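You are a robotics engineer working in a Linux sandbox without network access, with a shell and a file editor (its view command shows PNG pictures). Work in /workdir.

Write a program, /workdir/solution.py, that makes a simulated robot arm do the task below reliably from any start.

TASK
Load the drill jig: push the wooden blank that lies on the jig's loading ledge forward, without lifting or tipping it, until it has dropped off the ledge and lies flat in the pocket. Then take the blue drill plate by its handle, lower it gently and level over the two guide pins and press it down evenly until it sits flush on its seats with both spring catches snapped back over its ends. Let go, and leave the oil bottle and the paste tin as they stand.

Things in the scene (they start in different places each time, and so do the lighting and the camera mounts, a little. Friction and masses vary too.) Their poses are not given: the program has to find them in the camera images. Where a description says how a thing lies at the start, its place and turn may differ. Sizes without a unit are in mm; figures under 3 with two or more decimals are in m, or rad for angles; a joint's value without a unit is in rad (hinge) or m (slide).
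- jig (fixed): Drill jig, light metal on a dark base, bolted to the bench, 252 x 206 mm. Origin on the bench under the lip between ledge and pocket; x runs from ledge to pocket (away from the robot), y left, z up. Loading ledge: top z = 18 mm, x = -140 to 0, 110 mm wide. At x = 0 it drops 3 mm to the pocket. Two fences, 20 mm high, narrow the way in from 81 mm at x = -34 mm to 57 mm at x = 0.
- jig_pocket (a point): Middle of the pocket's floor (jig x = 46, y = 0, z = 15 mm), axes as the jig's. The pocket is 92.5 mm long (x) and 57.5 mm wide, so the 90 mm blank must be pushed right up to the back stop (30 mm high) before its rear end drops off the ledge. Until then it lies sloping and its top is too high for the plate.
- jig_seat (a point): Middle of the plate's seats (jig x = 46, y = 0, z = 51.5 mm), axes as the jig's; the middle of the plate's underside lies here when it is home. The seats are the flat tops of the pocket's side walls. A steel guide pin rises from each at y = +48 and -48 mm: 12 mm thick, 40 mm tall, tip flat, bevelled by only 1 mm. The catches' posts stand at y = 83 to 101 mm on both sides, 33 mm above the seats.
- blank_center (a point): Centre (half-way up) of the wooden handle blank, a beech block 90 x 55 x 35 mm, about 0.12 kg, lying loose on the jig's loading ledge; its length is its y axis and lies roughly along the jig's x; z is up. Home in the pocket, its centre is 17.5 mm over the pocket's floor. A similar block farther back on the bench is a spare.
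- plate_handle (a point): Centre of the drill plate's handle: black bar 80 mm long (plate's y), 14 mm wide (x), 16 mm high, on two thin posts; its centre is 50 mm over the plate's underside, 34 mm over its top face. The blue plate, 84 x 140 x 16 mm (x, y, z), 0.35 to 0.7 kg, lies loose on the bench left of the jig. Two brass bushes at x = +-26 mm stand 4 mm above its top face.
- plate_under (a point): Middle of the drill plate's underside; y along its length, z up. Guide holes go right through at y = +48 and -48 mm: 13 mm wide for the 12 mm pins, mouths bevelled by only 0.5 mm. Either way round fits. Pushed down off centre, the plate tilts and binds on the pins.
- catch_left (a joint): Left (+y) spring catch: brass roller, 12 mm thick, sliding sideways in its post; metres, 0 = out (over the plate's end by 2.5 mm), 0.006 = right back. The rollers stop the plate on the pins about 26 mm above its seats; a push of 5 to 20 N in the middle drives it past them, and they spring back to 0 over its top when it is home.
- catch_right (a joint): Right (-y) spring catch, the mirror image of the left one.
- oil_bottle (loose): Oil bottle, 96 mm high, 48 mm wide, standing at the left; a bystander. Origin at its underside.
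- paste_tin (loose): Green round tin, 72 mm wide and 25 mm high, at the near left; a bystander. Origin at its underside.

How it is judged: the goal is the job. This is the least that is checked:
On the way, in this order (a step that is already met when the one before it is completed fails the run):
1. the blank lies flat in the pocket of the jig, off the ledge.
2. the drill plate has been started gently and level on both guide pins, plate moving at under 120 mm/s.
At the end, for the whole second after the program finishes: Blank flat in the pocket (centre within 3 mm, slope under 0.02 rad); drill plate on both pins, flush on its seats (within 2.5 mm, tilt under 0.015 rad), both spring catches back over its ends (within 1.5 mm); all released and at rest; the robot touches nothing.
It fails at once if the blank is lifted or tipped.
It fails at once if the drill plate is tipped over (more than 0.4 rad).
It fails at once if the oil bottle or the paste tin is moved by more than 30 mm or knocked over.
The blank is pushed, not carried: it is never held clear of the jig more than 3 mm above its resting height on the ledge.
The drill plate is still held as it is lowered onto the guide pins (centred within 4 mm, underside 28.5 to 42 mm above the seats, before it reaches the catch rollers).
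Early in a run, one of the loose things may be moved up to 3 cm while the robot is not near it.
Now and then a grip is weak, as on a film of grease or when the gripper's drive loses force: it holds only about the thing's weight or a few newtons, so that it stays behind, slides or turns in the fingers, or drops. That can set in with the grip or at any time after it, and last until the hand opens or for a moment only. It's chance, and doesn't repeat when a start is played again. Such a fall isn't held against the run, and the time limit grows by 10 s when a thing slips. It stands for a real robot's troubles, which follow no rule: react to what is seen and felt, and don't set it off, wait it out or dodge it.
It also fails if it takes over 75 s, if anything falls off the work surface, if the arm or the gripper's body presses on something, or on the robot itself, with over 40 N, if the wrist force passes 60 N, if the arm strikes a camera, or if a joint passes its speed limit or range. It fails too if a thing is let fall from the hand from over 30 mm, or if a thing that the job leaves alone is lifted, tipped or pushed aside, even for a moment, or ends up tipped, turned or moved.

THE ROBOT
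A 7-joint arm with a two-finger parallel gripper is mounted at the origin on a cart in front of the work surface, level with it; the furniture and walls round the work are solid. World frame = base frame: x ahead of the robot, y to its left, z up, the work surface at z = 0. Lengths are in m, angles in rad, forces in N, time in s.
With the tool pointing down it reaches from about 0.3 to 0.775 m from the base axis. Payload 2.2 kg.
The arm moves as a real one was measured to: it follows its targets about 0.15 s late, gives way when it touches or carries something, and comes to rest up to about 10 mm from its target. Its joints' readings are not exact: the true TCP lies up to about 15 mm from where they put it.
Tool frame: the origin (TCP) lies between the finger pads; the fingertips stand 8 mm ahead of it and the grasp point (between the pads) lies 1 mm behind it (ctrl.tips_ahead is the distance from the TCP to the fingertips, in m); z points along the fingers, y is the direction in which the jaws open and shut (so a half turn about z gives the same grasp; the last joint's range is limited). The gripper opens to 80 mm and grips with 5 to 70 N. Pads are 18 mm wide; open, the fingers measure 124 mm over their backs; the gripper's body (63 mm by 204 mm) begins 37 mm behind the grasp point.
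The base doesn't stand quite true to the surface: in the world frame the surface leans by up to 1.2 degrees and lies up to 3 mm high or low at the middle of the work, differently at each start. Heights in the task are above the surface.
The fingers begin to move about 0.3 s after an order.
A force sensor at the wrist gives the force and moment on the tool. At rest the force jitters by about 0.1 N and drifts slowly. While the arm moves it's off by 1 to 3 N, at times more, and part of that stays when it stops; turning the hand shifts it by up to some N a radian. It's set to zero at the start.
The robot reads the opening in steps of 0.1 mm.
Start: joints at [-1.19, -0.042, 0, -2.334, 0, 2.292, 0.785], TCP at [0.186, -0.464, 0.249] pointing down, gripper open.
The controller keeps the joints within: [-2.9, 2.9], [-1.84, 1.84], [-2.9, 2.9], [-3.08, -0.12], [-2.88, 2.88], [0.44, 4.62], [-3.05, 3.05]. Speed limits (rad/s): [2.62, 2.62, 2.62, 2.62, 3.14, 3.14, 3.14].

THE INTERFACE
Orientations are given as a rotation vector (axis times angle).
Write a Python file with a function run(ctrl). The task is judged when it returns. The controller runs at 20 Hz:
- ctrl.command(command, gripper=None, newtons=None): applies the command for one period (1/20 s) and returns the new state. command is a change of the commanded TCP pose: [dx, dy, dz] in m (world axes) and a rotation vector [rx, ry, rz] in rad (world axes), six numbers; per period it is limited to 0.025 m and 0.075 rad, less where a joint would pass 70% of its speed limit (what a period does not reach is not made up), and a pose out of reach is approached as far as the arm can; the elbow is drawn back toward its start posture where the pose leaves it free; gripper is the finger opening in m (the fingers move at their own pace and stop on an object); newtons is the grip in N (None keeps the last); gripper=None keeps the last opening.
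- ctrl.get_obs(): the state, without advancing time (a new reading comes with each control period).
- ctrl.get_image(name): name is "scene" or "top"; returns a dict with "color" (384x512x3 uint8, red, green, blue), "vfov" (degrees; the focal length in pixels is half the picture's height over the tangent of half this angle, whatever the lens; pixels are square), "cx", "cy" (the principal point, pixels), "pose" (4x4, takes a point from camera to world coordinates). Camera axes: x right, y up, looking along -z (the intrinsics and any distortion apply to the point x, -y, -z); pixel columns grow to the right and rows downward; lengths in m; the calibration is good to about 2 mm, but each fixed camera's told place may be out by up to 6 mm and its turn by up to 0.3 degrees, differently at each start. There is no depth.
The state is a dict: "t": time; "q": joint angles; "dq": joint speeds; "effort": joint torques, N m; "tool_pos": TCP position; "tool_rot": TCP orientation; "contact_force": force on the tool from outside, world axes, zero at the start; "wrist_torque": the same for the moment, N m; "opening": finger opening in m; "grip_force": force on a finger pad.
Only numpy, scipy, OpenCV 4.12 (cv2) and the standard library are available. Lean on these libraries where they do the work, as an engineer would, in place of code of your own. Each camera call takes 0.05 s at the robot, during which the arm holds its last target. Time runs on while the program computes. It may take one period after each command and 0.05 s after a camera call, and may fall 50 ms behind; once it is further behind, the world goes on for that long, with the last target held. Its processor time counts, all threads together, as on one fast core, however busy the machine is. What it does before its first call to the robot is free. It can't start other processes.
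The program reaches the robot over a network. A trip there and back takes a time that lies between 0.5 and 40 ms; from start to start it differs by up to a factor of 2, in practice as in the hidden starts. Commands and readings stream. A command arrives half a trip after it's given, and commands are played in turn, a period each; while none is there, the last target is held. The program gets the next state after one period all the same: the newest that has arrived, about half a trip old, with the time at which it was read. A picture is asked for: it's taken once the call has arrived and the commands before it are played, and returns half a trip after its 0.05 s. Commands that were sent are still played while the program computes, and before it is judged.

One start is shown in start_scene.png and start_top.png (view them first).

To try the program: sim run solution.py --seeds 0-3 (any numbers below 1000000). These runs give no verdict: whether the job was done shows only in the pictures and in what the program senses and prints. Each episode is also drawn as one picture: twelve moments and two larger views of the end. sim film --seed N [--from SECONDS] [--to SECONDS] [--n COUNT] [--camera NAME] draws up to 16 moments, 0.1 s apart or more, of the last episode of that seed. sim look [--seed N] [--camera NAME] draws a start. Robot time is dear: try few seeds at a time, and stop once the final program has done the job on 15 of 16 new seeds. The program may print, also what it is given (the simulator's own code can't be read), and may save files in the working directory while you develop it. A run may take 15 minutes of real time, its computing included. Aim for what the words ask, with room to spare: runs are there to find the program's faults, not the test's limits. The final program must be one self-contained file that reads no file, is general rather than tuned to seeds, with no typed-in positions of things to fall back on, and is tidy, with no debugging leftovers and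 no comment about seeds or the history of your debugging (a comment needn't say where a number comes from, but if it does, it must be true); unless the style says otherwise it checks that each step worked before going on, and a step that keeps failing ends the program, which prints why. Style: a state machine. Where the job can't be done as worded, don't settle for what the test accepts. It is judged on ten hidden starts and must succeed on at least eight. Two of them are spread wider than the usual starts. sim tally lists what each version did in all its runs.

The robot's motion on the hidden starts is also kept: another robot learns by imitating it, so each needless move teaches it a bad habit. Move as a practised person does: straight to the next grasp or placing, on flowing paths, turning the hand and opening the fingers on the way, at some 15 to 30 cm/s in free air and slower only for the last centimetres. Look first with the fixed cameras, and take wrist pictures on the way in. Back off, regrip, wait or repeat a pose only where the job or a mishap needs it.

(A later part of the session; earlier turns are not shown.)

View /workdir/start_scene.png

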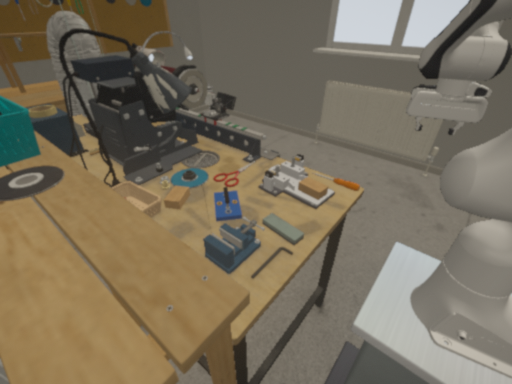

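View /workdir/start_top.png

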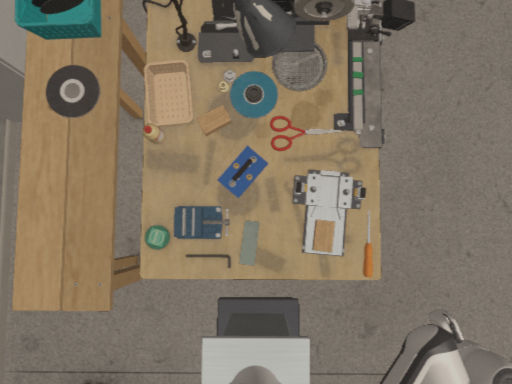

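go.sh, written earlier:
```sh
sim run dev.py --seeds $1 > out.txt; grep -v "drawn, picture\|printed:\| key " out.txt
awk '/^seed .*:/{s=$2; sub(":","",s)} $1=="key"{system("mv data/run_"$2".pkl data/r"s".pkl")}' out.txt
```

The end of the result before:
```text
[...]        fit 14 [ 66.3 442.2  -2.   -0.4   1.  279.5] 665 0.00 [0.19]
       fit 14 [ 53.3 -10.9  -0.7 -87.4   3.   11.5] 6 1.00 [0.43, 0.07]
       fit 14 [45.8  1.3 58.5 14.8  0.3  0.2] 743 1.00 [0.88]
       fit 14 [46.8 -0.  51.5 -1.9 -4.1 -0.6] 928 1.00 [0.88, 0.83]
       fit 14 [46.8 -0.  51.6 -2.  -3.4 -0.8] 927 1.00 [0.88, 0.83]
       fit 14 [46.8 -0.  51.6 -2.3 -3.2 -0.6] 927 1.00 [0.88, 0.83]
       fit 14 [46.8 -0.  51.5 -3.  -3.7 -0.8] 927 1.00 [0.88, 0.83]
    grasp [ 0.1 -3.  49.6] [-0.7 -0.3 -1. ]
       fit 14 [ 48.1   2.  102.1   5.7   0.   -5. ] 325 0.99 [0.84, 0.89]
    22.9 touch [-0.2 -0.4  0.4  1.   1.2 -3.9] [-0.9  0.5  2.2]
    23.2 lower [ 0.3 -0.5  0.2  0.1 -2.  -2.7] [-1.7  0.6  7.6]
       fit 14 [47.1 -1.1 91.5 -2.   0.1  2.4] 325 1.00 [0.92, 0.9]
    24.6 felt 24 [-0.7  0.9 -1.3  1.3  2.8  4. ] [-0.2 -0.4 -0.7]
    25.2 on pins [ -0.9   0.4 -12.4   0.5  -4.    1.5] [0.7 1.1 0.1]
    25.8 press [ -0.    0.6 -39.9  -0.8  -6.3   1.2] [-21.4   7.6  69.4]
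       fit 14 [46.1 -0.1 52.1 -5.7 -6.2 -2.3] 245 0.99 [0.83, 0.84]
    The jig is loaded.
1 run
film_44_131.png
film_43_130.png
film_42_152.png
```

```bash
cd /workdir; wc -l vis.py arm.py logic.py; cat vis.py
```

```bash
cd /workdir; cat arm.py; cat go.sh logwrap.py
```

```bash
cd /workdir; cat logic.py
```

```text
  366 vis.py
  151 arm.py
  475 logic.py
  992 total
from collections import Counter, deque
from itertools import accumulate

import cv2
import numpy as np
from scipy.ndimage import uniform_filter1d
from scipy.spatial.transform import Rotation

MM = 1e-3
UP = np.array([0.0, 0.0, 1.0])

# ---------------------------------------------------------------- poses (4x4 matrices)


def pose(position=(0, 0, 0), rotvec=(0, 0, 0)):
    T = np.eye(4)
    T[:3, :3] = Rotation.from_rotvec(rotvec).as_matrix()
    T[:3, 3] = position
    return T


def shift(x=0.0, y=0.0, z=0.0):
    """A translation given in mm."""
    return pose(np.array([x, y, z]) * MM)


def turn(x=0.0, y=0.0, z=0.0):
    return pose(rotvec=(x, y, z))


def relative(A, B):
    """B in the frame of A."""
    return np.linalg.solve(A, B)


def transform(T, points):
    return points @ T[:3, :3].T + T[:3, 3]


def difference(A, B):
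    """Translation and rotation vector, in world axes, that take B to A."""
    return np.r_[A[:3, 3] - B[:3, 3], Rotation.from_matrix(A[:3, :3] @ B[:3, :3].T).as_rotvec()]


def moved(T, step):
    """T translated and turned about its own origin, in world axes."""
    out = pose(T[:3, 3] + step[:3], step[3:])
    out[:3, :3] = out[:3, :3] @ T[:3, :3]
    return out


def yaw(T):
    return np.arctan2(T[1, 0], T[0, 0])


def tilt(T):
    return np.arccos(np.clip(T[2, 2], -1, 1))


# ---------------------------------------------------------------- shapes

# Rough colours; the true ones are estimated from each picture.
COLOURS = dict(alloy=(165, 165, 165), base=(70, 70, 75), steel=(130, 130, 130), bolt=(145, 145, 145),
               socket=(75, 75, 75), black=(35, 33, 32), brass=(165, 125, 60), wood=(155, 120, 85),
               blue=(45, 75, 135), bore=(90, 90, 95), oil=(150, 135, 90), red=(140, 35, 35), ring=(145, 145, 145), post=(130, 130, 130), shell=(160, 157, 152), groove=(80, 80, 80),
               wrist=(140, 137, 133), cap=(70, 67, 66), unknown=(130, 130, 130))
MATERIALS = list(COLOURS)
UNKNOWN = 1 + 3 * MATERIALS.index("unknown")     # label of things that only hide what is behind them
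PALETTE = np.float32([(0, 0, 0), *np.repeat(list(COLOURS.values()), 3, axis=0)])    # by face label
CUBE = np.array([(x, y, z) for x in (-1, 1) for y in (-1, 1) for z in (-1, 1)], float)


class Solid:
    """A box spanning the given ranges (mm), or the cylinder along `axis` inscribed in it."""

    def __init__(self, material, x, y, z, axis=None, rotvec=(0, 0, 0), parent=np.eye(4)):
        span = np.array([x, y, z], float) * MM
        self.frame = parent @ pose(span.mean(1), rotvec) @ np.diag([*np.ptp(span, axis=1) / 2, 1])
        self.axis = axis
        self.label = 1 + 3 * MATERIALS.index(material)

    def cast(self, eye, rays):
        """Depth (inf if missed) and face label along each ray, given in the solid's unit frame."""
        with np.errstate(divide="ignore", invalid="ignore"):
            middle = [-e / r for e, r in zip(eye, rays)]
            half = [1 / np.abs(r) for r in rays]
            if self.axis is not None:
                i, j = (k for k in range(3) if k != self.axis)
                square = rays[i] ** 2 + rays[j] ** 2
                middle[i] = middle[j] = -(eye[i] * rays[i] + eye[j] * rays[j]) / square
                half[i] = half[j] = np.sqrt(square - (eye[i] * rays[j] - eye[j] * rays[i]) ** 2) / square
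            near = [m - h for m, h in zip(middle, half)]
            far = [m + h for m, h in zip(middle, half)]
            depth = np.maximum(np.maximum(near[0], near[1]), near[2])
            hit = depth < np.minimum(np.minimum(far[0], far[1]), far[2])
        face = np.where(depth == near[2], np.uint8(2), depth == near[1])
        return np.where(hit, depth, np.inf), self.label + face


def stud(material, x, y, radius, z):
    return Solid(material, (x - radius, x + radius), (y - radius, y + radius), z, axis=2)


def jig_side(s):
    """The parts on the left (s = 1) or right (s = -1) of the jig."""
    return [Solid("alloy", (0, 91.7), (s * 28.75, s * 66), (12, 51.5)),                       # side wall
            Solid("alloy", (-35, 1), (s * 35, s * 41), (18, 37.3), rotvec=(0, 0, -s * 0.34)),  # fence
            Solid("alloy", (28.5, 63.5), (s * 83.2, s * 100.5), (12, 66)),                    # catch post
            Solid("black", (31.3, 60.7), (s * 84, s * 99.9), (66, 83.7)),
            Solid("steel", (35.5, 56.5), (s * 95, s * 100.1), (59.6, 80.6), axis=1),
            Solid("bolt", (34, 58), (s * 75.3, s * 84), (65, 81)),
            Solid("brass", (35.8, 56.2), (s * 67.5, s * 79.5), (68.6, 80.6), axis=0),         # roller
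            stud("steel", 46, s * 48, 6, (51.5, 91.2)),                                       # guide pin
            *(stud("socket", x, s * 48, r, (51, 51.8)) for x, r in ((12, 4.5), (46, 9.4), (80, 4.5))),
            *(stud("bolt", x, s * y, 5.6, (12, 16.8)) for x, y in ((-125, 59), (12, 94), (80, 94), (97, 44)))]


def plate_side(s):
    return [stud("brass", s * 26, 0, 8.6, (16, 21)), stud("socket", s * 26, 0, 4.8, (17, 21.1)),    # drill bush
            stud("ring", 0, s * 48, 10.3, (16, 19.7)), stud("bore", 0, s * 48, 6.7, (17, 19.8)),    # guide hole
            stud("ring", 0, s * 26, 7.2, (16, 19)), stud("post", 0, s * 26, 4, (17, 45))]           # handle post


# The frames of the jig, the blank and the plate lie on their undersides; the blank's x is its length.
JIG = [Solid("base", (-142.8, 110), (-62, 62), (0, 12)), Solid("base", (3, 89), (-103, 103), (0, 12)),
       Solid("alloy", (-140, 0), (-55, 55), (12, 18)), Solid("alloy", (0, 92.5), (-29, 29), (12, 15)),
       Solid("alloy", (92.5, 105.5), (-28.5, 28.5), (12, 46)), *jig_side(1), *jig_side(-1)]
BLANK = [Solid("wood", (-45, 45), (-27.2, 27.2), (2, 34.6))]
PLATE = [Solid("blue", (-42, 42), (-70, 70), (1, 16.9)), Solid("black", (-6.6, 6.6), (-39, 39), (45, 57)),
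         *plate_side(1), *plate_side(-1)]

BOTTLE = [stud("oil", 0, 0, 21, (0, 70)), stud("red", 0, 0, 10, (70, 96))]


def hand_solids(q, opening):
    """The gripper's body and the wrist with its dark cap, in the tool frame."""
    cap = turn(z=np.pi / 4 - q[6]) @ shift(3, 0.5, -287) @ turn(y=-0.19)
    return [Solid("shell", (-18, 18), (-95, 90), (-102, -41)), Solid("shell", (-15, 15), (-92, 0), (-110, -80)),
            Solid("groove", (-5.4, 5.4), (-92.2, 0), (-110.2, -95)),
            Solid("shell", (-31, 31), (0, 83.5), (-136.6, -120)), Solid("groove", (-10, 10), (54, 63), (-137, -121)),
            stud("wrist", 0, 0, 43.5, (-249, -105)),
            Solid("wrist", (-32.5, 32.5), (-32.5, 32.5), (0.2, 40), axis=2, parent=cap),
            Solid("cap", (-33, 33), (-33, 33), (0, 1), axis=2, parent=cap), *limb_solids(q, opening)]


def limb_solids(q, opening):
    """Generous covers for the fingers, the wrist joint and the forearm, in the tool frame."""
    wrist = turn(z=np.pi / 4 - q[6]) @ shift(-88, 0, -210)
    forearm = wrist @ turn(y=np.pi - q[5])
    gap = opening / MM / 2
    return [*(Solid("unknown", (-11, 11), (s * gap, s * (gap + 20)), (-40, 10)) for s in (1, -1)),
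            Solid("unknown", (-49, 49), (-130, 60), (-49, 49), axis=1, parent=wrist),
            Solid("unknown", (-53, 53), (-108, -70), (-53, 53), axis=1, parent=wrist),
            Solid("unknown", (0, 62), (-25, 48), (-70, 40), parent=wrist),
            Solid("unknown", (-48, 48), (-132, -60), (-300, 0), parent=forearm),
            Solid("unknown", (-60, 60), (-100, 60), (-400, -130), parent=forearm)]


def arm_cover(q, opening):
    """Everything of the arm that can hide the work."""
    return [Solid("unknown", (-30, 30), (-106, 106), (-120, -35)), Solid("unknown", (-40, 40), (0, 92), (-142, -110)),
            stud("unknown", 0, 0, 46, (-290, -100)), *limb_solids(q, opening)]

# ---------------------------------------------------------------- vision


FAR = np.float32(9.0)
GAMMA = 2.0
PIXEL_NOISE = 15.0                                      # grey levels, model error included
LENSES = {"top": 0.57, "scene": 0.78}                   # blur, pixels
FINE_ONLY = (0.5, 0.5, 0.5)                             # smoothing at each step of a fit, pixels
COARSE_TO_FINE = (2.0, 1.5, 1.0, 0.7, *FINE_ONLY)
FROM_AFAR = (3.0, 3.0, 3.0, 2.0, 2.0, *COARSE_TO_FINE)


def smooth(image, sigma):
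    return cv2.GaussianBlur(image, (0, 0), sigma)


def to_light(colour):
    return ((np.float32(colour) + 1) / 256) ** GAMMA


def to_colour(light):
    return 256 * np.maximum(light, 1e-3) ** (1 / GAMMA) - 1


def hue(colour):
    return (colour + 1) / (colour + 1).sum(-1, keepdims=True) - 1 / 3


def deepest_blue(image):
    blueness = image[..., 2] - image[..., 1]
    return np.uint8(blueness > 0.6 * blueness.max())


class Picture:
    """A camera image with its (corrected) pinhole model."""

    def __init__(self, name, shot, correction=np.eye(4)):
        self.blur = LENSES[name]
        self.colour = shot["color"].astype(np.float32)
        self.focal = self.colour.shape[0] / 2 / np.tan(np.radians(shot["vfov"]) / 2)
        self.centre = np.array([shot["cx"], shot["cy"]])
        self.pose = correction @ shot["pose"]

    def project(self, points):
        local = (points - self.pose[:3, 3]) @ self.pose[:3, :3]
        return self.centre + self.focal * local[..., :2] * (-1, 1) / local[..., 2:]

    def ray_matrix(self):
        """Takes (column, row, 1) to a world direction of unit depth."""
        (cx, cy), f = self.centre, self.focal
        return self.pose[:3, :3] @ np.array([[1, 0, -cx], [0, -1, cy], [0, 0, -f]]) / f

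    def plan_view(self, frame, half_size, step):
        """The picture resampled on the frame's xy plane: rows along x, columns along y."""
        ticks = np.arange(-half_size, half_size + step / 2, step)
        corners = np.float32([(0, 0), (1, 0), (1, 1), (0, 1)]) * (len(ticks) - 1)
        points = np.c_[ticks[0] + corners[:, ::-1] * step, np.zeros(4)]
        warp = cv2.getPerspectiveTransform(np.float32(self.project(transform(frame, points))), corners)
        return cv2.warpPerspective(self.colour, warp, (len(ticks), len(ticks)), borderMode=cv2.BORDER_REPLICATE)


class Window:
    """The part of a picture round a body, in which the body's model is drawn and compared."""

    FINE = 3        # rays per pixel, each way
    CENTRES = np.s_[FINE // 2::FINE, FINE // 2::FINE]

    def __init__(self, picture, solids, T, scenery=(), empty=None, margin=8):
        self.picture, self.solids = picture, solids
        pixels = np.vstack([self.outline(s, T) for s in solids if s.label != UNKNOWN])
        limit = np.array(picture.colour.shape[1::-1])
        self.low = np.clip(pixels.min(0).astype(int) - margin, 0, limit - 4)
        high = np.clip(pixels.max(0).astype(int) + margin + 1, self.low + 4, limit)
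        area = np.s_[self.low[1]:high[1], self.low[0]:high[0]]
        self.seen = picture.colour[area]
        self.light = to_light(self.seen)
        self.empty = np.ones_like(self.light) if empty is None else to_light(empty.colour[area])
        self.gain_range = (0, 1) if empty is None else (0.8, 1.15)      # the arm shades the backdrop a little
        self.size = tuple(high - self.low)
        self.columns, self.rows = (np.float32(low - 0.5 + (np.arange(n * self.FINE) + 0.5) / self.FINE)
                                   for low, n in zip(self.low, self.size))
        self.depth = np.full((len(self.rows), len(self.columns)), FAR, np.float32)
        self.labels = np.zeros(self.depth.shape, np.uint8)
        self.weight = np.ones(self.seen.shape[:2], np.float32)
        for other, place in scenery:
            self.draw(other, place, self.depth, self.labels)
            if other is JIG and empty is not None:
                self.labels[:] = 0

    def outline(self, solid, T):
        return self.picture.project(transform(T @ solid.frame, CUBE))

    def draw(self, solids, T, depth, labels):
        ray_matrix = self.picture.ray_matrix()
        for solid in solids:
            pixels = (self.outline(solid, T) - self.low + 0.5) * self.FINE
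            (c0, r0), (c1, r1) = np.maximum([pixels.min(0), pixels.max(0) + 1], 0).astype(int)
            area = np.s_[r0:r1, c0:c1]
            if depth[area].size:
                to_unit = np.linalg.inv(T @ solid.frame)
                rays = [a * self.columns[c0:c1] + (b * self.rows[r0:r1, None] + c)
                        for a, b, c in np.float32(to_unit[:3, :3] @ ray_matrix)]
                distance, label = solid.cast(np.float32(transform(to_unit, self.picture.pose[:3, 3])), rays)
                np.copyto(labels[area], label, where=distance < depth[area])
                np.minimum(depth[area], distance, out=depth[area])

    def paint(self, labels):
        """The picture that the face labels give with best-fitting colours, and where it can be trusted."""
        width, height = self.size
        used = np.union1d(0, np.flatnonzero(np.bincount(labels.ravel())))
        cover = np.dstack([cv2.resize(cv2.compare(labels, int(k), cv2.CMP_EQ), self.size,
                                      interpolation=cv2.INTER_AREA) for k in used]) / np.float32(255)
        cover = smooth(cover, self.picture.blur).reshape(height, width, -1)
        known = cover[..., used >= UNKNOWN].sum(2) < 0.02
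        bare = np.float32(cover[..., :1] > 0.98) + 1e-6
        gain = smooth(self.light * bare, 1.5) / smooth(self.empty * bare, 1.5)
        backdrop = cover[..., :1] * self.empty * np.clip(gain, *self.gain_range)
        faces = cover[..., 1:].reshape(height * width, -1)
        weighted = faces.T * (self.weight * known).ravel()
        rough = to_light(PALETTE[used[1:]])
        colours = np.linalg.solve(weighted @ faces + 0.2 * np.eye(len(rough)),
                                  weighted @ (self.light - backdrop).reshape(-1, 3) + 0.2 * rough)
        shaded = rough * np.clip((colours * rough).sum(1) / (rough ** 2).sum(1), 0.15, 3)[:, None]
        colours = np.clip(colours, 0.75 * shaded - 0.02, 1.25 * shaded + 0.02)
        return to_colour(backdrop + (faces @ np.float32(colours)).reshape(height, width, 3)), known

    def compare(self, T, blur):
        """Gauss-Newton normal equations (H, g) for a step of the body from the pose T."""
        depth, labels = self.depth.copy(), self.labels.copy()
        self.draw(self.solids, T, depth, labels)
        self.drawn, known = self.paint(labels)
        error, *slopes = (smooth(image * known[..., None], blur) for image in
                          (self.seen - self.drawn, *(cv2.Sobel(self.drawn, -1, *d, ksize=1, scale=0.5) for d in ((1, 0), (0, 1)))))
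        self.weight = 1 / (1 + (error ** 2).sum(2) / (30 * blur) ** 2)

        # A pixel moves with the body where the nearest surface round it is the body's.
        reach = np.ones((int(self.FINE * (2 + 2 * blur)) | 1,) * 2, np.uint8)
        own = cv2.erode(np.where(depth < self.depth, depth, FAR), reach)[self.CENTRES]
        r, c = np.nonzero(known & (own < FAR) & (own < cv2.erode(depth, reach)[self.CENTRES] + 0.01))
        eye = self.picture.pose[:3, 3]
        points = eye + np.c_[c + self.low[0], r + self.low[1], np.ones(len(r))] \
            @ self.picture.ray_matrix().T * own[r, c, None]
        flow = (self.picture.project(points[:, None] + 1e-5 * np.eye(3))
                - self.picture.project(points)[:, None]) / 1e-5
        slope = np.stack([s[r, c] for s in slopes], 2)
        by_shift = -slope @ flow.transpose(0, 2, 1)
        J = np.dstack([by_shift, np.cross((points - T[:3, 3])[:, None], by_shift)]).reshape(-1, 6)
        weighted = J.T * np.repeat(self.weight[r, c], 3) / PIXEL_NOISE ** 2
        self.match = self.weight[r, c].mean() if len(r) else 0.0
        self.error = error * known[..., None]
        self.certainty = weighted @ J
        return self.certainty, weighted @ error[r, c].ravel()

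    def hue_check(self, T):
        """For each pixel that should show the body's first solid: does it have that solid's hue?"""
        depth, labels = self.depth.copy(), self.labels.copy()
        self.draw(self.solids, T, depth, labels)
        label = self.solids[0].label
        inside = cv2.erode(cv2.inRange(labels, label, label + 2), np.ones((2 * self.FINE + 1,) * 2))
        wanted = hue(PALETTE[label])
        return hue(self.seen[inside[self.CENTRES] > 0]) @ wanted > 0.3 * wanted @ wanted


def fit(windows, guess, spread, blurs=COARSE_TO_FINE):
    """The pose that best explains the windows, given a guess and its standard deviations."""
    T = guess
    prior = np.diag(np.asarray(spread, float) ** -2)
    for blur in blurs:
        H, g = map(sum, zip(*(window.compare(T, blur) for window in windows)))
        T = moved(T, np.linalg.solve(H + prior, g + prior @ difference(guess, T)))
    return T


def reconcile(pictures, views, certainties):
    """One pose of the jig from each camera's view of it, and the corrections that make the cameras agree."""
    level = pose((*views[0][:2, 3], 0), yaw(views[0]) * UP)
    H = np.diag(np.r_[1, 1, 0.003, 0.01, 0.01, 1, [0.003] * 6 * len(pictures)] ** -2)
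    g = np.zeros(len(H))
    for k, (picture, view, certainty) in enumerate(zip(pictures, views, certainties), 1):
        J = np.eye(6, len(H)) - np.eye(6, len(H), 6 * k)
        J[:3, 6 * k + 3:6 * k + 6] = np.cross(np.eye(3), level[:3, 3] - picture.pose[:3, 3])
        H += J.T @ certainty @ J
        g += J.T @ certainty @ difference(view, level)
    jig_step, *camera_steps = np.linalg.solve(H, g).reshape(-1, 6)
    return moved(level, jig_step), [moved(p.pose, s) @ np.linalg.inv(p.pose) for p, s in zip(pictures, camera_steps)]


def find(picture, solids, ground, frame, half_size, yaws, feature=np.float32):
    """Rough pose of a body that lies on `ground` near the frame, by matching its plan; and the match's score."""
    step = 3 * MM
    boxes = sorted(((transform(s.frame, CUBE), s.label) for s in solids), key=lambda box: box[0][:, 2].max())
    half = np.ceil(np.max([np.abs(corners[:, :2]) for corners, _ in boxes], (0, 1)) / step).astype(int) + 3
    plan = np.full((*(2 * half + 1), 3), ground, np.float32)
    for corners, label in boxes:
        low, high = (np.rint(edge(corners[:, :2], 0) / step + half + 0.5).astype(int) for edge in (np.min, np.max))
        plan[low[0]:high[0], low[1]:high[1]] = PALETTE[label]
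    top = shift(z=boxes[0][0][:, 2].max() / MM)
    matches = []
    for angle in yaws:
        view = picture.plan_view(frame @ turn(z=angle) @ top, half_size, step)
        _, score, _, corner = cv2.minMaxLoc(cv2.matchTemplate(feature(view), feature(plan), cv2.TM_CCOEFF_NORMED))
        matches.append((frame @ turn(z=angle) @ pose((*((corner[::-1] + half) * step - half_size), 0)), score))
    return max(matches, key=lambda match: match[1])
```

```text


# ---------------------------------------------------------------- motion

PERIOD = 0.05
FAST, SLOW = 0.27, 0.08     # m/s in free air, and for the last centimetres
TURN_RATE = 1.25            # rad/s
LINKS = [turn(x=twist * np.pi / 2) @ shift(a, 0, d) for a, d, twist in
         ((0, 333, 0), (0, 0, -1), (0, 316, 1), (82.5, 0, 1), (-82.5, 384, -1), (0, 0, 1), (88, 210.4, 1))]


def jacobian(q, behind_tcp=0.0):
    """Of the point on the tool's axis that lies so many mm behind the TCP."""
    frames = np.array(list(accumulate((link @ turn(z=angle) for link, angle in zip(LINKS, q)), np.matmul)))
    axes, point = frames[:, :3, 2], (frames[-1] @ shift(z=-behind_tcp))[:3, 3]
    return np.vstack([np.cross(axes, point - frames[:, :3, 3]).T, axes.T])


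class Arm:
    """Follows target poses with a soft arm whose joints stick.

    The command leads the target by the deflection that friction, damping and load will cause;
    a slow integrator takes up the rest.
    """

    # An approximate model of the servo: springs and dampers at the joints and at the flange.
    JOINT_SPRINGS, JOINT_DAMPERS = np.diag([40, 30, 50, 25, 35, 25, 10]), np.diag([5.5, 6.2, 6.4, 6.1, 4, 2.5, 1.25])
    FLANGE_SPRINGS, FLANGE_DAMPERS = np.diag([750] * 3 + [15] * 3), np.diag([43] * 3 + [2.3] * 3)
    FRICTION = np.array([0.7, 1.55, 0.45, 0.75, 0.9, 0.9, 0.33])    # N m

    FRICTION_SHARE = 0.65   # that is made up for; all of it would make the arm hunt
    GAIN = 2.0              # of the integrator, 1/s
    MAX_ERROR = np.array([0.005] * 3 + [0.02] * 3)
    MAX_TRIM = np.array([0.02] * 3 + [0.06] * 3)
    BLEND = 11      # periods over which speed changes: one swing of the arm, so that it is not set swinging

    def __init__(self, ctrl):
        self.ctrl = ctrl
        self.state = ctrl.get_obs()
        self.stepped_at = self.state["t"]
        self.correction = np.zeros(3)   # of the hand's position, by sight
        self.target = self.pose
        self.sent = self.reading
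        self.recent = deque([np.zeros(6)] * 5, maxlen=5)    # the target's last steps, newest first
        self.sliding = np.zeros(7)      # which way each joint is being helped over its friction, -1 to 1
        self.trim = np.zeros(6)
        self.load = 0.0                 # N
        self.jaws = {}

    @property
    def reading(self):
        return pose(self.state["tool_pos"], self.state["tool_rot"])

    @property
    def offset(self):
        """From the reading to the hand's true pose. The arm droops, and more so at a longer reach."""
        reach = np.linalg.norm(self.state["tool_pos"][:2])
        return np.r_[self.correction + (-0.003, 0, -0.019 * (reach - 0.17)), 0, 0.01, 0]

    @property
    def pose(self):
        return moved(self.reading, self.offset)

    @property
    def force(self):
        return np.asarray(self.state["contact_force"])

    def read(self):
        self.state = self.ctrl.get_obs()

    def seen_at(self, position):
        """Take this as the hand's present position, without moving it."""
        change = position - self.pose[:3, 3]
        self.correction += change
        self.target = pose(change) @ self.target

    def set_jaws(self, opening, newtons=70):
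        self.jaws = dict(gripper=opening, newtons=newtons)

    def step(self, target=None, pressing=None):
        """One period. There is no feedback along the unit vector `pressing`, so the arm gives way there."""
        target = self.target if target is None else target
        advance = difference(target, self.target)
        lag = np.cumsum(self.recent, axis=0).sum(0) / (len(self.recent) + 1)
        error = difference(self.target, self.pose) - lag
        if pressing is not None:
            error[:3] -= pressing * (pressing @ error[:3])
        error = np.clip(error, -self.MAX_ERROR, self.MAX_ERROR)
        gain = self.GAIN / (1 + (np.linalg.norm(lag[:3]) / 0.02) ** 2)
        self.trim = np.clip(self.trim + gain * PERIOD * error, -self.MAX_TRIM, self.MAX_TRIM)

        change = difference(moved(target, self.trim + self.lead(advance, error) - self.offset), self.sent)
        change /= max(1, np.linalg.norm(change[:3]) / 0.024, np.linalg.norm(change[3:]) / 0.074)
        self.state = self.ctrl.command(change, **self.jaws)
        missed = round((self.state["t"] - self.stepped_at) / PERIOD) - 1
        self.recent.extendleft([np.zeros(6)] * missed + [advance])
        self.stepped_at = self.state["t"]
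        self.target, self.sent = target, moved(self.sent, change)

    def lead(self, advance, error):
        """How far the command must lie beyond the target, for all axes to follow it with the same short lag."""
        tool, flange = jacobian(self.state["q"]), jacobian(self.state["q"], 103.4)
        to_joints = np.linalg.pinv(tool)
        urge = np.clip(to_joints @ (1600 * advance + 100 * error), -0.7, 0.7)
        self.sliding = np.clip(self.sliding + urge, -1, 1)
        springs = self.JOINT_SPRINGS + flange.T @ self.FLANGE_SPRINGS @ flange
        dampers = self.JOINT_DAMPERS + flange.T @ self.FLANGE_DAMPERS @ flange
        velocity = advance / PERIOD
        torque = self.FRICTION_SHARE * self.FRICTION * self.sliding + dampers @ to_joints @ velocity + tool[2] * self.load
        return tool @ np.linalg.solve(springs, torque) - 0.07 * velocity

    def path(self, *legs):
        """Targets, one per period, along the legs (pose, speed), with the corners and both ends rounded."""
        start = self.target
        knots = np.array([np.zeros(6)] + [difference(T, start) for T, _ in legs])
        times = np.cumsum([0] + [max(np.linalg.norm(d[:3]) / speed, np.linalg.norm(d[3:]) / TURN_RATE, 1e-3)
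                                 for d, (_, speed) in zip(np.diff(knots, axis=0), legs)])
        clock = PERIOD * np.arange(1 - self.BLEND // 2, times[-1] / PERIOD + self.BLEND // 2 + 1)
        straight = np.column_stack([np.interp(clock, times, k) for k in knots.T])
        return [moved(start, d) for d in uniform_filter1d(straight, self.BLEND, axis=0, mode="nearest")]

    def move(self, *legs, until=lambda: False, max_force=20):
        """Follow the legs. Stops short, returning False, on `until` or if the hand runs into something."""
        before = self.force
        for target in self.path(*legs):
            self.step(target)
            if np.linalg.norm(self.force - before) > max_force:
                self.ease_off()
                return False
            if until():
                return False
        return True

    def wait(self, until, patience):
        for _ in range(round(patience / PERIOD)):
            self.step()
            if until():
                return True
        return False

    def settle(self, speed=0.015):
        """Let the hand catch up with its target and slow down."""
        self.step()
        self.wait(lambda: np.linalg.norm(jacobian(self.state["q"])[:3] @ self.state["dq"]) < speed, 0.6)

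    def ease_off(self):
        """Stop pressing: the target becomes the place where the hand is."""
        self.target = self.pose
        self.recent.extend([np.zeros(6)] * len(self.recent))
        self.sliding = np.zeros(7)
        self.step()
sim run dev.py --seeds $1 > out.txt; grep -v "drawn, picture\|printed:\| key " out.txt
awk '/^seed .*:/{s=$2; sub(":","",s)} $1=="key"{system("mv data/run_"$2".pkl data/r"s".pkl")}' out.txt

_run = run
def run(ctrl):
    import pickle,sys
    np.set_printoptions(precision=1,suppress=True,linewidth=160)
    LOG=[];IM=[];JB=[]
    s0,l0=Arm.step,Job.look
    def who():
        f=sys._getframe()
        while f.f_back.f_code is not _run.__code__: f=f.f_back
        return f.f_code.co_name
    def step(self,*a,**k):
        s0(self,*a,**k);LOG.append((who(),self.target,self.sent,self.pose,self.state))
    def look(self,*a,**k):
        l0(self,*a,**k);JB[:]=[self];IM.append((who(),self.pictures,self.arm.state,self.arm.pose,self.blank,self.plate,self.in_hand))
    Arm.step,Job.look=step,look
    try:_run(ctrl)
    finally:
        Arm.step,Job.look=s0,l0
        key=int(abs((np.linalg.inv(JB[0].corrections[0])@IM[0][1][0].pose)[0,3])*1e6)
        print('key',key)
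        pickle.dump(dict(log=LOG,jig=JB[0].jig,im=[(a,[dict(vars(p),colour=p.colour.astype('u1')) for p in P],*r) for a,P,*r in IM]),open('data/run_%d.pkl'%key,'wb'))
```

```text


# ---------------------------------------------------------------- the job

BENCH_COLOUR = (155, 135, 105)
REACH_MIDDLE, REACH_HALF = pose((0.54, 0, 0)), 0.42     # the area searched: what the arm can reach ahead of it
DOWN = turn(x=np.pi)                                    # tool pointing down, jaws along y

# Standard deviations (x, y, z, and turns about them) of what is known before a fit.
HAND = (0.008, 0.008, 0.00001, 0.002, 0.002, 0.002)
LYING = (0.01, 0.01, 0.001, 0.002, 0.002, 0.1)
IN_POCKET = (0.02, 0.0005, 0.0002, 0.001, 0.001, 0.005)
HELD = (0.003, 0.003, 0.0012, 0.008, 0.008, 0.015)
ON_TIPS = (0.004, 0.004, 0.0001, 0.005, 0.005, 0.01)
ON_PINS = (0.0002, 0.0002, 0.01, 0.02, 0.005, 0.003)
ANYHOW = (0.02, 0.02, 0.02, 0.2, 0.2, 0.2)

LEDGE_Z, SEAT_Z, PIN_TIP_Z = 18, 51.5, 91.5     # mm, in the jig's frame
BLANK_HOME = shift(47.5, 0, 15)
PINS = shift(46, 0, PIN_TIP_Z)
SEAT = shift(46, 0, SEAT_Z)

PUSH_Z = LEDGE_Z + 22       # of the TCP, mm
PUSH_FRONT = 10             # from the TCP to the fingertips' pushing edge, mm
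CLEAR_Z = 125               # of the TCP when the empty hand passes over the jig, mm
GRASP = shift(z=50) @ turn(z=np.pi / 2) @ DOWN      # the tool on the handle, in the plate's frame
HANDLE_WIDTH = 14 * MM
PLATE_WEIGHT = 6.0          # N, roughly


class GiveUp(Exception):
    pass


def millimetres(frame, T):
    """Where T lies in the frame, in mm."""
    return relative(frame, T)[:3, 3] / MM


def raised(T, mm):
    return shift(z=mm) @ T


def apart(A, B):
    """Horizontal distance, in mm."""
    return np.linalg.norm(A[:2, 3] - B[:2, 3]) / MM


def nearer_half_turn(T, other):
    """T or T turned half round its z axis, whichever is turned less from the other pose."""
    return T if T[:3, 0] @ other[:3, 0] >= 0 else T @ turn(z=np.pi)


class Job:
    """The state machine. Each state does one step, checks it, and returns the next state (None when done)."""

    def __init__(self, ctrl):
        self.ctrl = ctrl
        self.arm = Arm(ctrl)
        self.corrections = [np.eye(4)] * 2
        self.failures = Counter()
        self.jig = self.blank = self.plate = self.bottle = None     # poses, as last seen lying
        self.pictures = self.first_pictures = None                  # from the top and the scene camera
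        self.pick_up_place = None
        self.in_hand = None         # the plate's pose in the tool frame
        self.empty_force = None     # the wrist's reading before it takes the plate's weight
        self.hanging_force = None   # and with the plate hanging free
        self.started = False        # has the hand lowered the plate onto the pins?

    def retry(self, state, why, limit=3):
        self.failures[why] += 1
        if self.failures[why] > limit:
            raise GiveUp(why)
        print(f"{self.arm.state['t']:.1f} s: {why}; next: {state.__name__}")
        return state

    # ---- seeing

    def look(self):
        top = Picture("top", self.ctrl.get_image("top"), self.corrections[0])
        self.arm.read()
        self.pictures = [top, Picture("scene", self.ctrl.get_image("scene"), self.corrections[1])]

    def refine(self, solids, guess, spread, backdrops=(None, None), blurs=COARSE_TO_FINE):
        """Fit the blank or the plate in the latest pictures: its pose (None if it isn't there) and a score."""
        scenery = [(JIG, self.jig), (arm_cover(self.arm.state["q"], self.arm.state["opening"]), self.arm.pose)]
        if solids is not BLANK:
            scenery.append((BLANK, self.blank))
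        windows = [Window(p, solids, guess, scenery, b) for p, b in zip(self.pictures, backdrops)]
        for used in (windows, windows[:1]):     # clutter can hide things from the scene camera
            T = fit(used, guess, spread, blurs)
            right = np.concatenate([window.hue_check(T) for window in used])
            print('   fit', len(solids), difference(relative(self.jig, T), np.eye(4)) * 1e3, len(right), '%.2f' % (right.sum() / max(1, len(right))), [round(float(w.match), 2) for w in used]) #DBG
            if len(right) > 80 and right.mean() > 0.88:
                return T, sum(window.match for window in used)
        return None, 0.0

    def see_hand(self, backdrop):
        """Correct the hand's horizontal position from the top picture."""
        arm = self.arm
        window = Window(self.pictures[0], hand_solids(arm.state["q"], arm.state["opening"]), arm.pose, empty=backdrop)
        seen = fit([window], arm.pose, HAND, FROM_AFAR)
        print('   hand', difference(seen, arm.pose) * 1e3, '%.2f' % window.match) #DBG
        if apart(arm.pose, seen) < 22:
            arm.seen_at(seen[:3, 3])

    def find_blank(self):
        guess, score = find(self.pictures[0], BLANK, COLOURS["alloy"], self.jig @ shift(-30, 0, LEDGE_Z),
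                            0.15, np.arange(-0.6, 0.61, 0.1))
        print('   blank score %.2f' % score) #DBG
        if score < 0.45 or abs(millimetres(self.jig, guess)[1]) > 55:
            raise GiveUp("there is no blank on the jig")
        return guess

    def see_blank(self):
        guess = self.find_blank()
        blank, _ = self.refine(BLANK, guess, LYING)
        self.blank = guess if blank is None else blank

    def find_plate(self):
        """The plate's rough pose, were it lying on the bench."""
        bench = self.jig @ shift(*millimetres(self.jig, REACH_MIDDLE)[:2])
        return find(self.pictures[0], PLATE, BENCH_COLOUR, bench, REACH_HALF,
                    np.arange(0, np.pi, np.pi / 20), deepest_blue)[0]

    def see_held_plate(self, guess, spread, blurs=COARSE_TO_FINE):
        """Measure how the plate lies in the hand; False if it isn't seen there."""
        plate, _ = self.refine(PLATE, guess, spread, self.first_pictures, blurs)
        if plate is not None:
            self.in_hand = relative(self.arm.pose, plate)
        return plate is not None

    # ---- where the hand goes, and what it feels

    def pusher(self, x, y, z=PUSH_Z):
        """The hand's pose with its pushing edge at (x, y) of the jig.

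        Near the pocket the tips lead, so that they press low on the blank. Nearer the robot the hand
        is upright, as a lean there would straighten the wrist.
        """
        lean = np.interp(x, (-140, -10), (-0.02, 0.1))
        return self.jig @ shift(x - PUSH_FRONT, y, z) @ turn(y=-lean) @ DOWN

    def grasp(self):
        """The hand's pose and opening for the handle; set off to one side if its end would touch the bottle."""
        aside = 0.0
        if self.bottle is not None:
            x, y, _ = millimetres(self.plate, self.bottle)
            aside = -np.sign(x) * np.clip(125 - abs(x), 0, 22) * (abs(y) < 45)
        return nearer_half_turn(self.plate @ shift(aside) @ GRASP, self.arm.pose), min(50 + 2 * abs(aside), 80) * MM

    def hand_for(self, place):
        """The hand's pose that puts the held plate at the given place."""
        return nearer_half_turn(place, self.held_plate()) @ np.linalg.inv(self.in_hand)

    def over_pins(self, z, x=0.0, y=0.0):
        return self.hand_for(self.jig @ PINS @ shift(x, y, z))

    def viewing_pose(self, z):
        """Over the pins, with the plate's edges a little askew to the top camera's pixels, to place them finely."""
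        askew = (yaw(self.jig) - yaw(self.pictures[0].pose) + np.pi / 4) % (np.pi / 2) - np.pi / 4
        return self.hand_for(self.jig @ PINS @ shift(z=z) @ turn(z=np.copysign(max(0, 0.08 - abs(askew)), askew)))

    def at_height(self, T, z):
        return raised(T, z - millimetres(self.jig, T)[2])

    def held_plate(self):
        return self.arm.pose @ self.in_hand

    def plate_height(self):
        return millimetres(self.jig, self.held_plate())[2]

    def holding(self):
        return abs(self.arm.state["opening"] - HANDLE_WIDTH) < 3 * MM

    def gripping_firmly(self):
        return self.holding() and self.arm.state["grip_force"] > 55

    def on_pins(self):
        return self.plate_height() < PIN_TIP_Z - 5

    def contact(self):
        """The jig's force on the held plate."""
        return self.arm.force - self.hanging_force

    def lower(self, speed, until):
        """Move the held plate down along the pins, giving way to them sideways."""
        arm, axis = self.arm, self.jig[:3, 2]
        for _ in range(60):
            if until():
                return
            aside = 0.2 * difference(arm.pose, arm.target)[:3] + 0.04 * MM * self.contact()
            arm.step(pose(aside - axis * (axis @ aside + speed * PERIOD)) @ arm.target, axis)

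    def let_go(self):
        self.arm.load = 0.0
        self.arm.set_jaws(45 * MM)
        if not self.arm.wait(lambda: self.arm.state["opening"] > 22 * MM, 2.0):
            raise GiveUp("the fingers do not open")

    # ---- states: the blank

    def survey(self):
        """Find the jig and the blank, and bring the two cameras into agreement on the jig."""
        self.look()
        self.jig, score = find(self.pictures[0], JIG, BENCH_COLOUR, REACH_MIDDLE, REACH_HALF,
                               np.arange(-0.56, 0.57, 0.08))
        if score < 0.45:
            return self.retry(self.survey, "the jig is not in sight")
        blank_on_jig = relative(self.jig, self.find_blank())
        views, certainties = [], []
        for picture, blurs in zip(self.pictures, (COARSE_TO_FINE, FROM_AFAR)):
            window = Window(picture, JIG, self.jig, [(BLANK, self.jig @ blank_on_jig)])
            views.append(fit([window], self.jig, (0.02, 0.02, 0.01, 0.01, 0.01, 0.1), blurs))
            blank = views[-1] @ blank_on_jig
            blank = fit([Window(picture, BLANK, blank, [(JIG, views[-1])])], blank, LYING)
            window = Window(picture, JIG, views[-1], [(BLANK, blank)])
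            self.jig = views[-1] = fit([window], views[-1], [0.01] * 6, FINE_ONLY)
            certainties.append(window.certainty)
            blank_on_jig = relative(self.jig, blank)
            print('   jig %.2f %.2f' % (score, window.match)) #DBG
            if window.match < 0.65:
                return self.retry(self.survey, "the jig does not look as it should")
        self.jig, self.corrections = reconcile(self.pictures, views, certainties)
        for picture, correction in zip(self.pictures, self.corrections):
            picture.pose = correction @ picture.pose
        self.first_pictures = self.pictures
        self.blank = self.jig @ blank_on_jig
        return self.reach_blank

    def reach_blank(self):
        """Bring the fingertips, a little apart, behind the blank, and look at both."""
        arm = self.arm
        x, y, _ = millimetres(self.jig, self.blank @ shift(-45))
        arm.set_jaws(20 * MM)
        if not arm.move((self.pusher(x - 32, y, PUSH_Z + 50), FAST), (self.pusher(x - 28, y, PUSH_Z + 12), 0.17)):
            return self.retry(self.back_off_blank, "the hand met something on its way to the blank")
        arm.settle()
        self.look()
        self.see_hand(self.first_pictures[0])
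        self.see_blank()
        return self.push_blank

    def push_blank(self):
        """Steer the blank between the fences and push until the back stop is felt."""
        arm, forward = self.arm, self.jig[:3, 0]
        x, y, _ = millimetres(self.jig, self.blank) - (45, 0, 0)
        before = arm.force
        for target in arm.path((self.pusher(x - 12, y), SLOW), (self.pusher(x + 3, y), 0.06),
                               (self.pusher(max(x + 4, -85), 0), SLOW), (self.pusher(max(x + 5, -8), 0), 0.12),
                               (self.pusher(35, 0), 0.035)):
            arm.step(target, forward)
            if (before - arm.force) @ forward > 10 or np.linalg.norm(arm.force - before) > 20:
                break
        reached = millimetres(self.jig, arm.pose)[0] + PUSH_FRONT
        print('push end', millimetres(self.jig, arm.pose), arm.force - before) #DBG
        arm.ease_off()
        if reached < -8:
            return self.retry(self.back_off_blank, "the push stopped short of the back stop")
        self.blank = self.jig @ BLANK_HOME
        return self.locate_plate

    def back_off_blank(self):
        """Rise and draw back until the top camera sees the whole blank."""
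        self.arm.move((self.at_height(self.arm.target, CLEAR_Z) if apart(self.arm.pose, self.jig) > 60
                       else self.pusher(-75, 0, PUSH_Z + 15), 0.15), (self.pusher(-160, 0, CLEAR_Z), FAST))
        self.arm.settle()
        self.look()
        self.see_blank()
        return self.reach_blank

    # ---- states: the plate

    def locate_plate(self):
        self.look()
        self.plate, _ = self.refine(PLATE, self.find_plate(), LYING)
        if self.plate is None:
            return self.retry(self.locate_plate, "the drill plate is not in sight")
        self.pick_up_place = self.plate
        bottle, score = find(self.pictures[0], BOTTLE, BENCH_COLOUR, self.plate, 0.18, [0], hue)
        print('   bottle %.2f' % score, millimetres(self.plate, bottle)) #DBG
        self.bottle = bottle if score > 0.6 else None
        return self.reach_plate

    def reach_plate(self):
        """Draw back from the blank and swing over to the handle. From there the pocket can be checked."""
        arm = self.arm
        grasp, opening = self.grasp()
        clear, over = self.pusher(-25, 0, 85), raised(grasp, 62)
        crest = self.at_height(moved(clear, 0.2 * difference(over, clear)), CLEAR_Z)

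        def open_when_clear():
            if millimetres(self.jig, arm.pose)[2] > SEAT_Z:
                arm.set_jaws(opening)

        if not arm.move((self.pusher(-20, 0, PUSH_Z + 8), 0.1), (clear, FAST), (crest, FAST), (over, FAST),
                        (raised(grasp, 32), 0.17), until=open_when_clear):
            return self.retry(self.search_plate, "the hand met something on its way to the plate")
        arm.settle()
        backdrop = self.pictures[0]
        self.look()
        self.see_hand(backdrop)
        blank, _ = self.refine(BLANK, self.blank, IN_POCKET)
        if blank is None or millimetres(self.jig, blank @ shift(-45))[0] < 0:
            return self.retry(self.back_off_blank, "the blank has not dropped off the ledge")
        return self.grasp_plate

    def grasp_plate(self):
        arm = self.arm
        grasp, opening = self.grasp()
        arm.set_jaws(opening)
        far = apart(arm.pose, grasp) > 25
        heights = [h for h in (60, 22) if far or h < millimetres(arm.pose, grasp)[2]]
        if not arm.move(*((grasp @ shift(z=-h), FAST if h > 30 else 0.1) for h in heights), (grasp, SLOW), max_force=10):
            return self.retry(self.search_plate, "the fingers met something beside the handle")
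        arm.set_jaws(0)
        arm.settle()
        self.empty_force = arm.force
        arm.wait(self.gripping_firmly, 1.2)
        if not self.gripping_firmly():
            return self.retry(self.recover_plate, "the fingers have no firm hold of the handle")
        # The jaws square the handle and centre it between them.
        along, _, depth = millimetres(arm.pose, self.plate)
        self.in_hand = shift(along, 0, depth) @ DOWN @ turn(z=np.pi / 2)
        print('grasp', millimetres(arm.pose, self.plate), arm.force - self.empty_force) #DBG
        return self.press_home if self.started else self.carry_plate

    def carry_plate(self):
        """Lift the plate clear of the catch posts and swing it over the pins."""
        arm = self.arm
        start, over = arm.target, self.viewing_pose(22)
        lifted = raised(start, PIN_TIP_Z + 32 - self.plate_height())
        crest = moved(lifted, 0.7 * (1 - 210 / max(210, apart(over, lifted))) * difference(over, lifted))

        def weak_at_lift_off():
            return not self.gripping_firmly() and apart(arm.pose, start) < 25

        arm.load = PLATE_WEIGHT
        arrived = arm.move((raised(start, 30), 0.15), (crest, FAST), (over, FAST), (self.viewing_pose(11), SLOW),
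                           until=lambda: not self.holding() or weak_at_lift_off(), max_force=30)
        if not self.holding():
            return self.retry(self.recover_plate, "the plate slipped out of the fingers")
        if not arrived:
            return self.retry(self.set_down, "the grip is weak or the plate is caught")
        return self.start_on_pins

    def start_on_pins(self):
        """Line the holes up with the pins by sight, and lower the plate slowly onto them."""
        arm = self.arm
        arm.settle(0.008)
        self.look()
        seen = self.see_held_plate(self.held_plate(), HELD) or self.see_held_plate(self.held_plate(), ANYHOW, FROM_AFAR)
        if not seen or tilt(self.in_hand @ DOWN) > 0.12:
            return self.retry(self.set_down, "the plate has shifted in the fingers")
        self.hanging_force = arm.force
        for target in arm.path((self.over_pins(5), 0.02), (self.over_pins(-12), 0.012)):
            if self.contact()[2] > 1.5 or self.on_pins():
                break
            arm.step(target)
        self.dbg('touch') #DBG
        self.lower(0.02, lambda: self.contact()[2] > 7 or self.on_pins() or not self.holding())
        self.dbg('lower') #DBG
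        return self.check_start(self.feel_for_pins)

    def feel_for_pins(self):
        """The plate rests on the pins' tips, so its height is known: look again, and slide it until it sinks."""
        arm = self.arm
        self.look()
        self.see_held_plate(self.at_height(self.held_plate(), PIN_TIP_Z), ON_TIPS)
        resting, angle, radius = self.plate_height(), 0.0, 0.0
        depth = millimetres(self.jig @ PINS, arm.target @ self.in_hand)[2]
        for k in range(90):
            if self.plate_height() < resting - 1.0 or not self.holding():
                break
            depth += 0.15 * np.clip(self.contact()[2] - 3, -4, 4)
            if k > 12:      # first to where the pins are seen, then in a widening spiral
                angle += 0.45 / max(radius, 1)
                radius = 1.8 * angle / (2 * np.pi)
            aim = self.over_pins(depth, radius * np.cos(angle), radius * np.sin(angle))
            arm.step(moved(arm.target, 0.5 * difference(aim, arm.target)), UP)
        self.dbg('felt %d' % k) #DBG
        self.lower(0.02, lambda: self.contact()[2] > 12 or self.on_pins() or not self.holding())
        return self.check_start(self.lift_off_pins)

    def check_start(self, otherwise):
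        if not self.holding():
            return self.retry(self.search_plate, "the plate slipped out of the fingers")
        self.started = self.on_pins()
        return self.press_home if self.started else otherwise

    def lift_off_pins(self):
        self.arm.ease_off()
        self.arm.move((self.viewing_pose(11), SLOW))
        return self.retry(self.start_on_pins, "the holes missed the pins", limit=4)

    def press_home(self):
        """Press straight down, past the catches, until the seats are felt."""
        def pressed():
            push = (self.arm.force - self.empty_force)[2]
            if abs(self.plate_height() - 79) < 0.5: self.dbg('on pins') #DBG
            return push > (20 if abs(self.plate_height() - SEAT_Z) < 3 else 27)

        self.lower(0.045, pressed)
        self.dbg('press') #DBG
        self.arm.ease_off()
        return self.release

    def dbg(self, what): #DBG
        print('%.1f' % self.arm.state['t'], what, difference(relative(self.jig @ PINS, nearer_half_turn(self.held_plate(), self.jig)), np.eye(4)) * 1e3, self.contact()) #DBG
    def release(self):
        """Let go, lift the hand clear, and check by sight that the plate is home."""
        arm = self.arm
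        self.let_go()
        arm.move((self.at_height(arm.target, PIN_TIP_Z + 70), 0.2))
        arm.settle()
        self.look()
        plate, _ = self.refine(PLATE, self.jig @ SEAT, ON_PINS)
        if plate is None or abs(millimetres(self.jig @ SEAT, plate)[2]) > 2 or tilt(relative(self.jig, plate)) > 0.03:
            return self.retry(self.search_plate, "the plate is not flush on its seats")
        print("The jig is loaded.")
        return None

    # ---- states: after a mishap with the plate

    def set_down(self):
        """Put the plate back where it lay on the bench, to take hold of it afresh."""
        arm = self.arm
        self.plate = self.pick_up_place
        grasp = nearer_half_turn(self.plate @ GRASP, arm.pose)
        if apart(arm.pose, grasp) > 40:
            high = self.at_height(arm.target, PIN_TIP_Z + 95)
            arm.move((high, 0.15), (self.at_height(grasp, PIN_TIP_Z + 85), 0.2), until=lambda: not self.holding())
        if self.holding():
            arm.move((raised(grasp, min(25, millimetres(arm.pose, grasp)[2])), 0.15), (grasp, 0.06),
                     until=lambda: not self.holding(), max_force=15)
        return self.recover_plate

    def recover_plate(self):
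        """Open the hand and see whether the plate still lies where it was taken from."""
        self.let_go()
        self.arm.settle()
        self.look()
        plate, _ = self.refine(PLATE, self.plate, LYING, blurs=FROM_AFAR)
        if plate is None:
            return self.search_plate
        self.plate = plate
        return self.grasp_plate

    def search_plate(self):
        """Draw the hand back out of the top camera's way, and find the plate, whatever it has come to rest on."""
        arm = self.arm
        self.let_go()
        high = self.at_height(arm.target, PIN_TIP_Z + 95)
        arm.move((high, 0.2), (pose((*(high[:2, 3] * (0.4 / np.linalg.norm(high[:2, 3]) - 1)), 0)) @ high, FAST))
        arm.settle()
        self.look()
        on_bench = self.find_plate()
        sight = self.pictures[0].pose[:3, 3] - on_bench[:3, 3]
        plate, _ = max((self.refine(PLATE, pose(sight / sight[2] * z * MM) @ on_bench, ANYHOW, blurs=FROM_AFAR)
                        for z in np.linspace(0, PIN_TIP_Z, 5)), key=lambda found: found[1])
        if plate is None or tilt(plate) > 0.7:
            return self.retry(self.search_plate, "the plate is lost, or lies where it cannot be grasped", limit=1)
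        self.plate = plate
        self.started &= apart(plate, self.jig @ SEAT) < 4 and millimetres(self.jig, plate)[2] < PIN_TIP_Z - 5
        return self.grasp_plate


def run(ctrl):
    cv2.setNumThreads(1)
    state = Job(ctrl).survey
    try:
        while state:
            state = state()
    except GiveUp as reason:
        print(f"Stopped in {state.__name__}: {reason}.")
```

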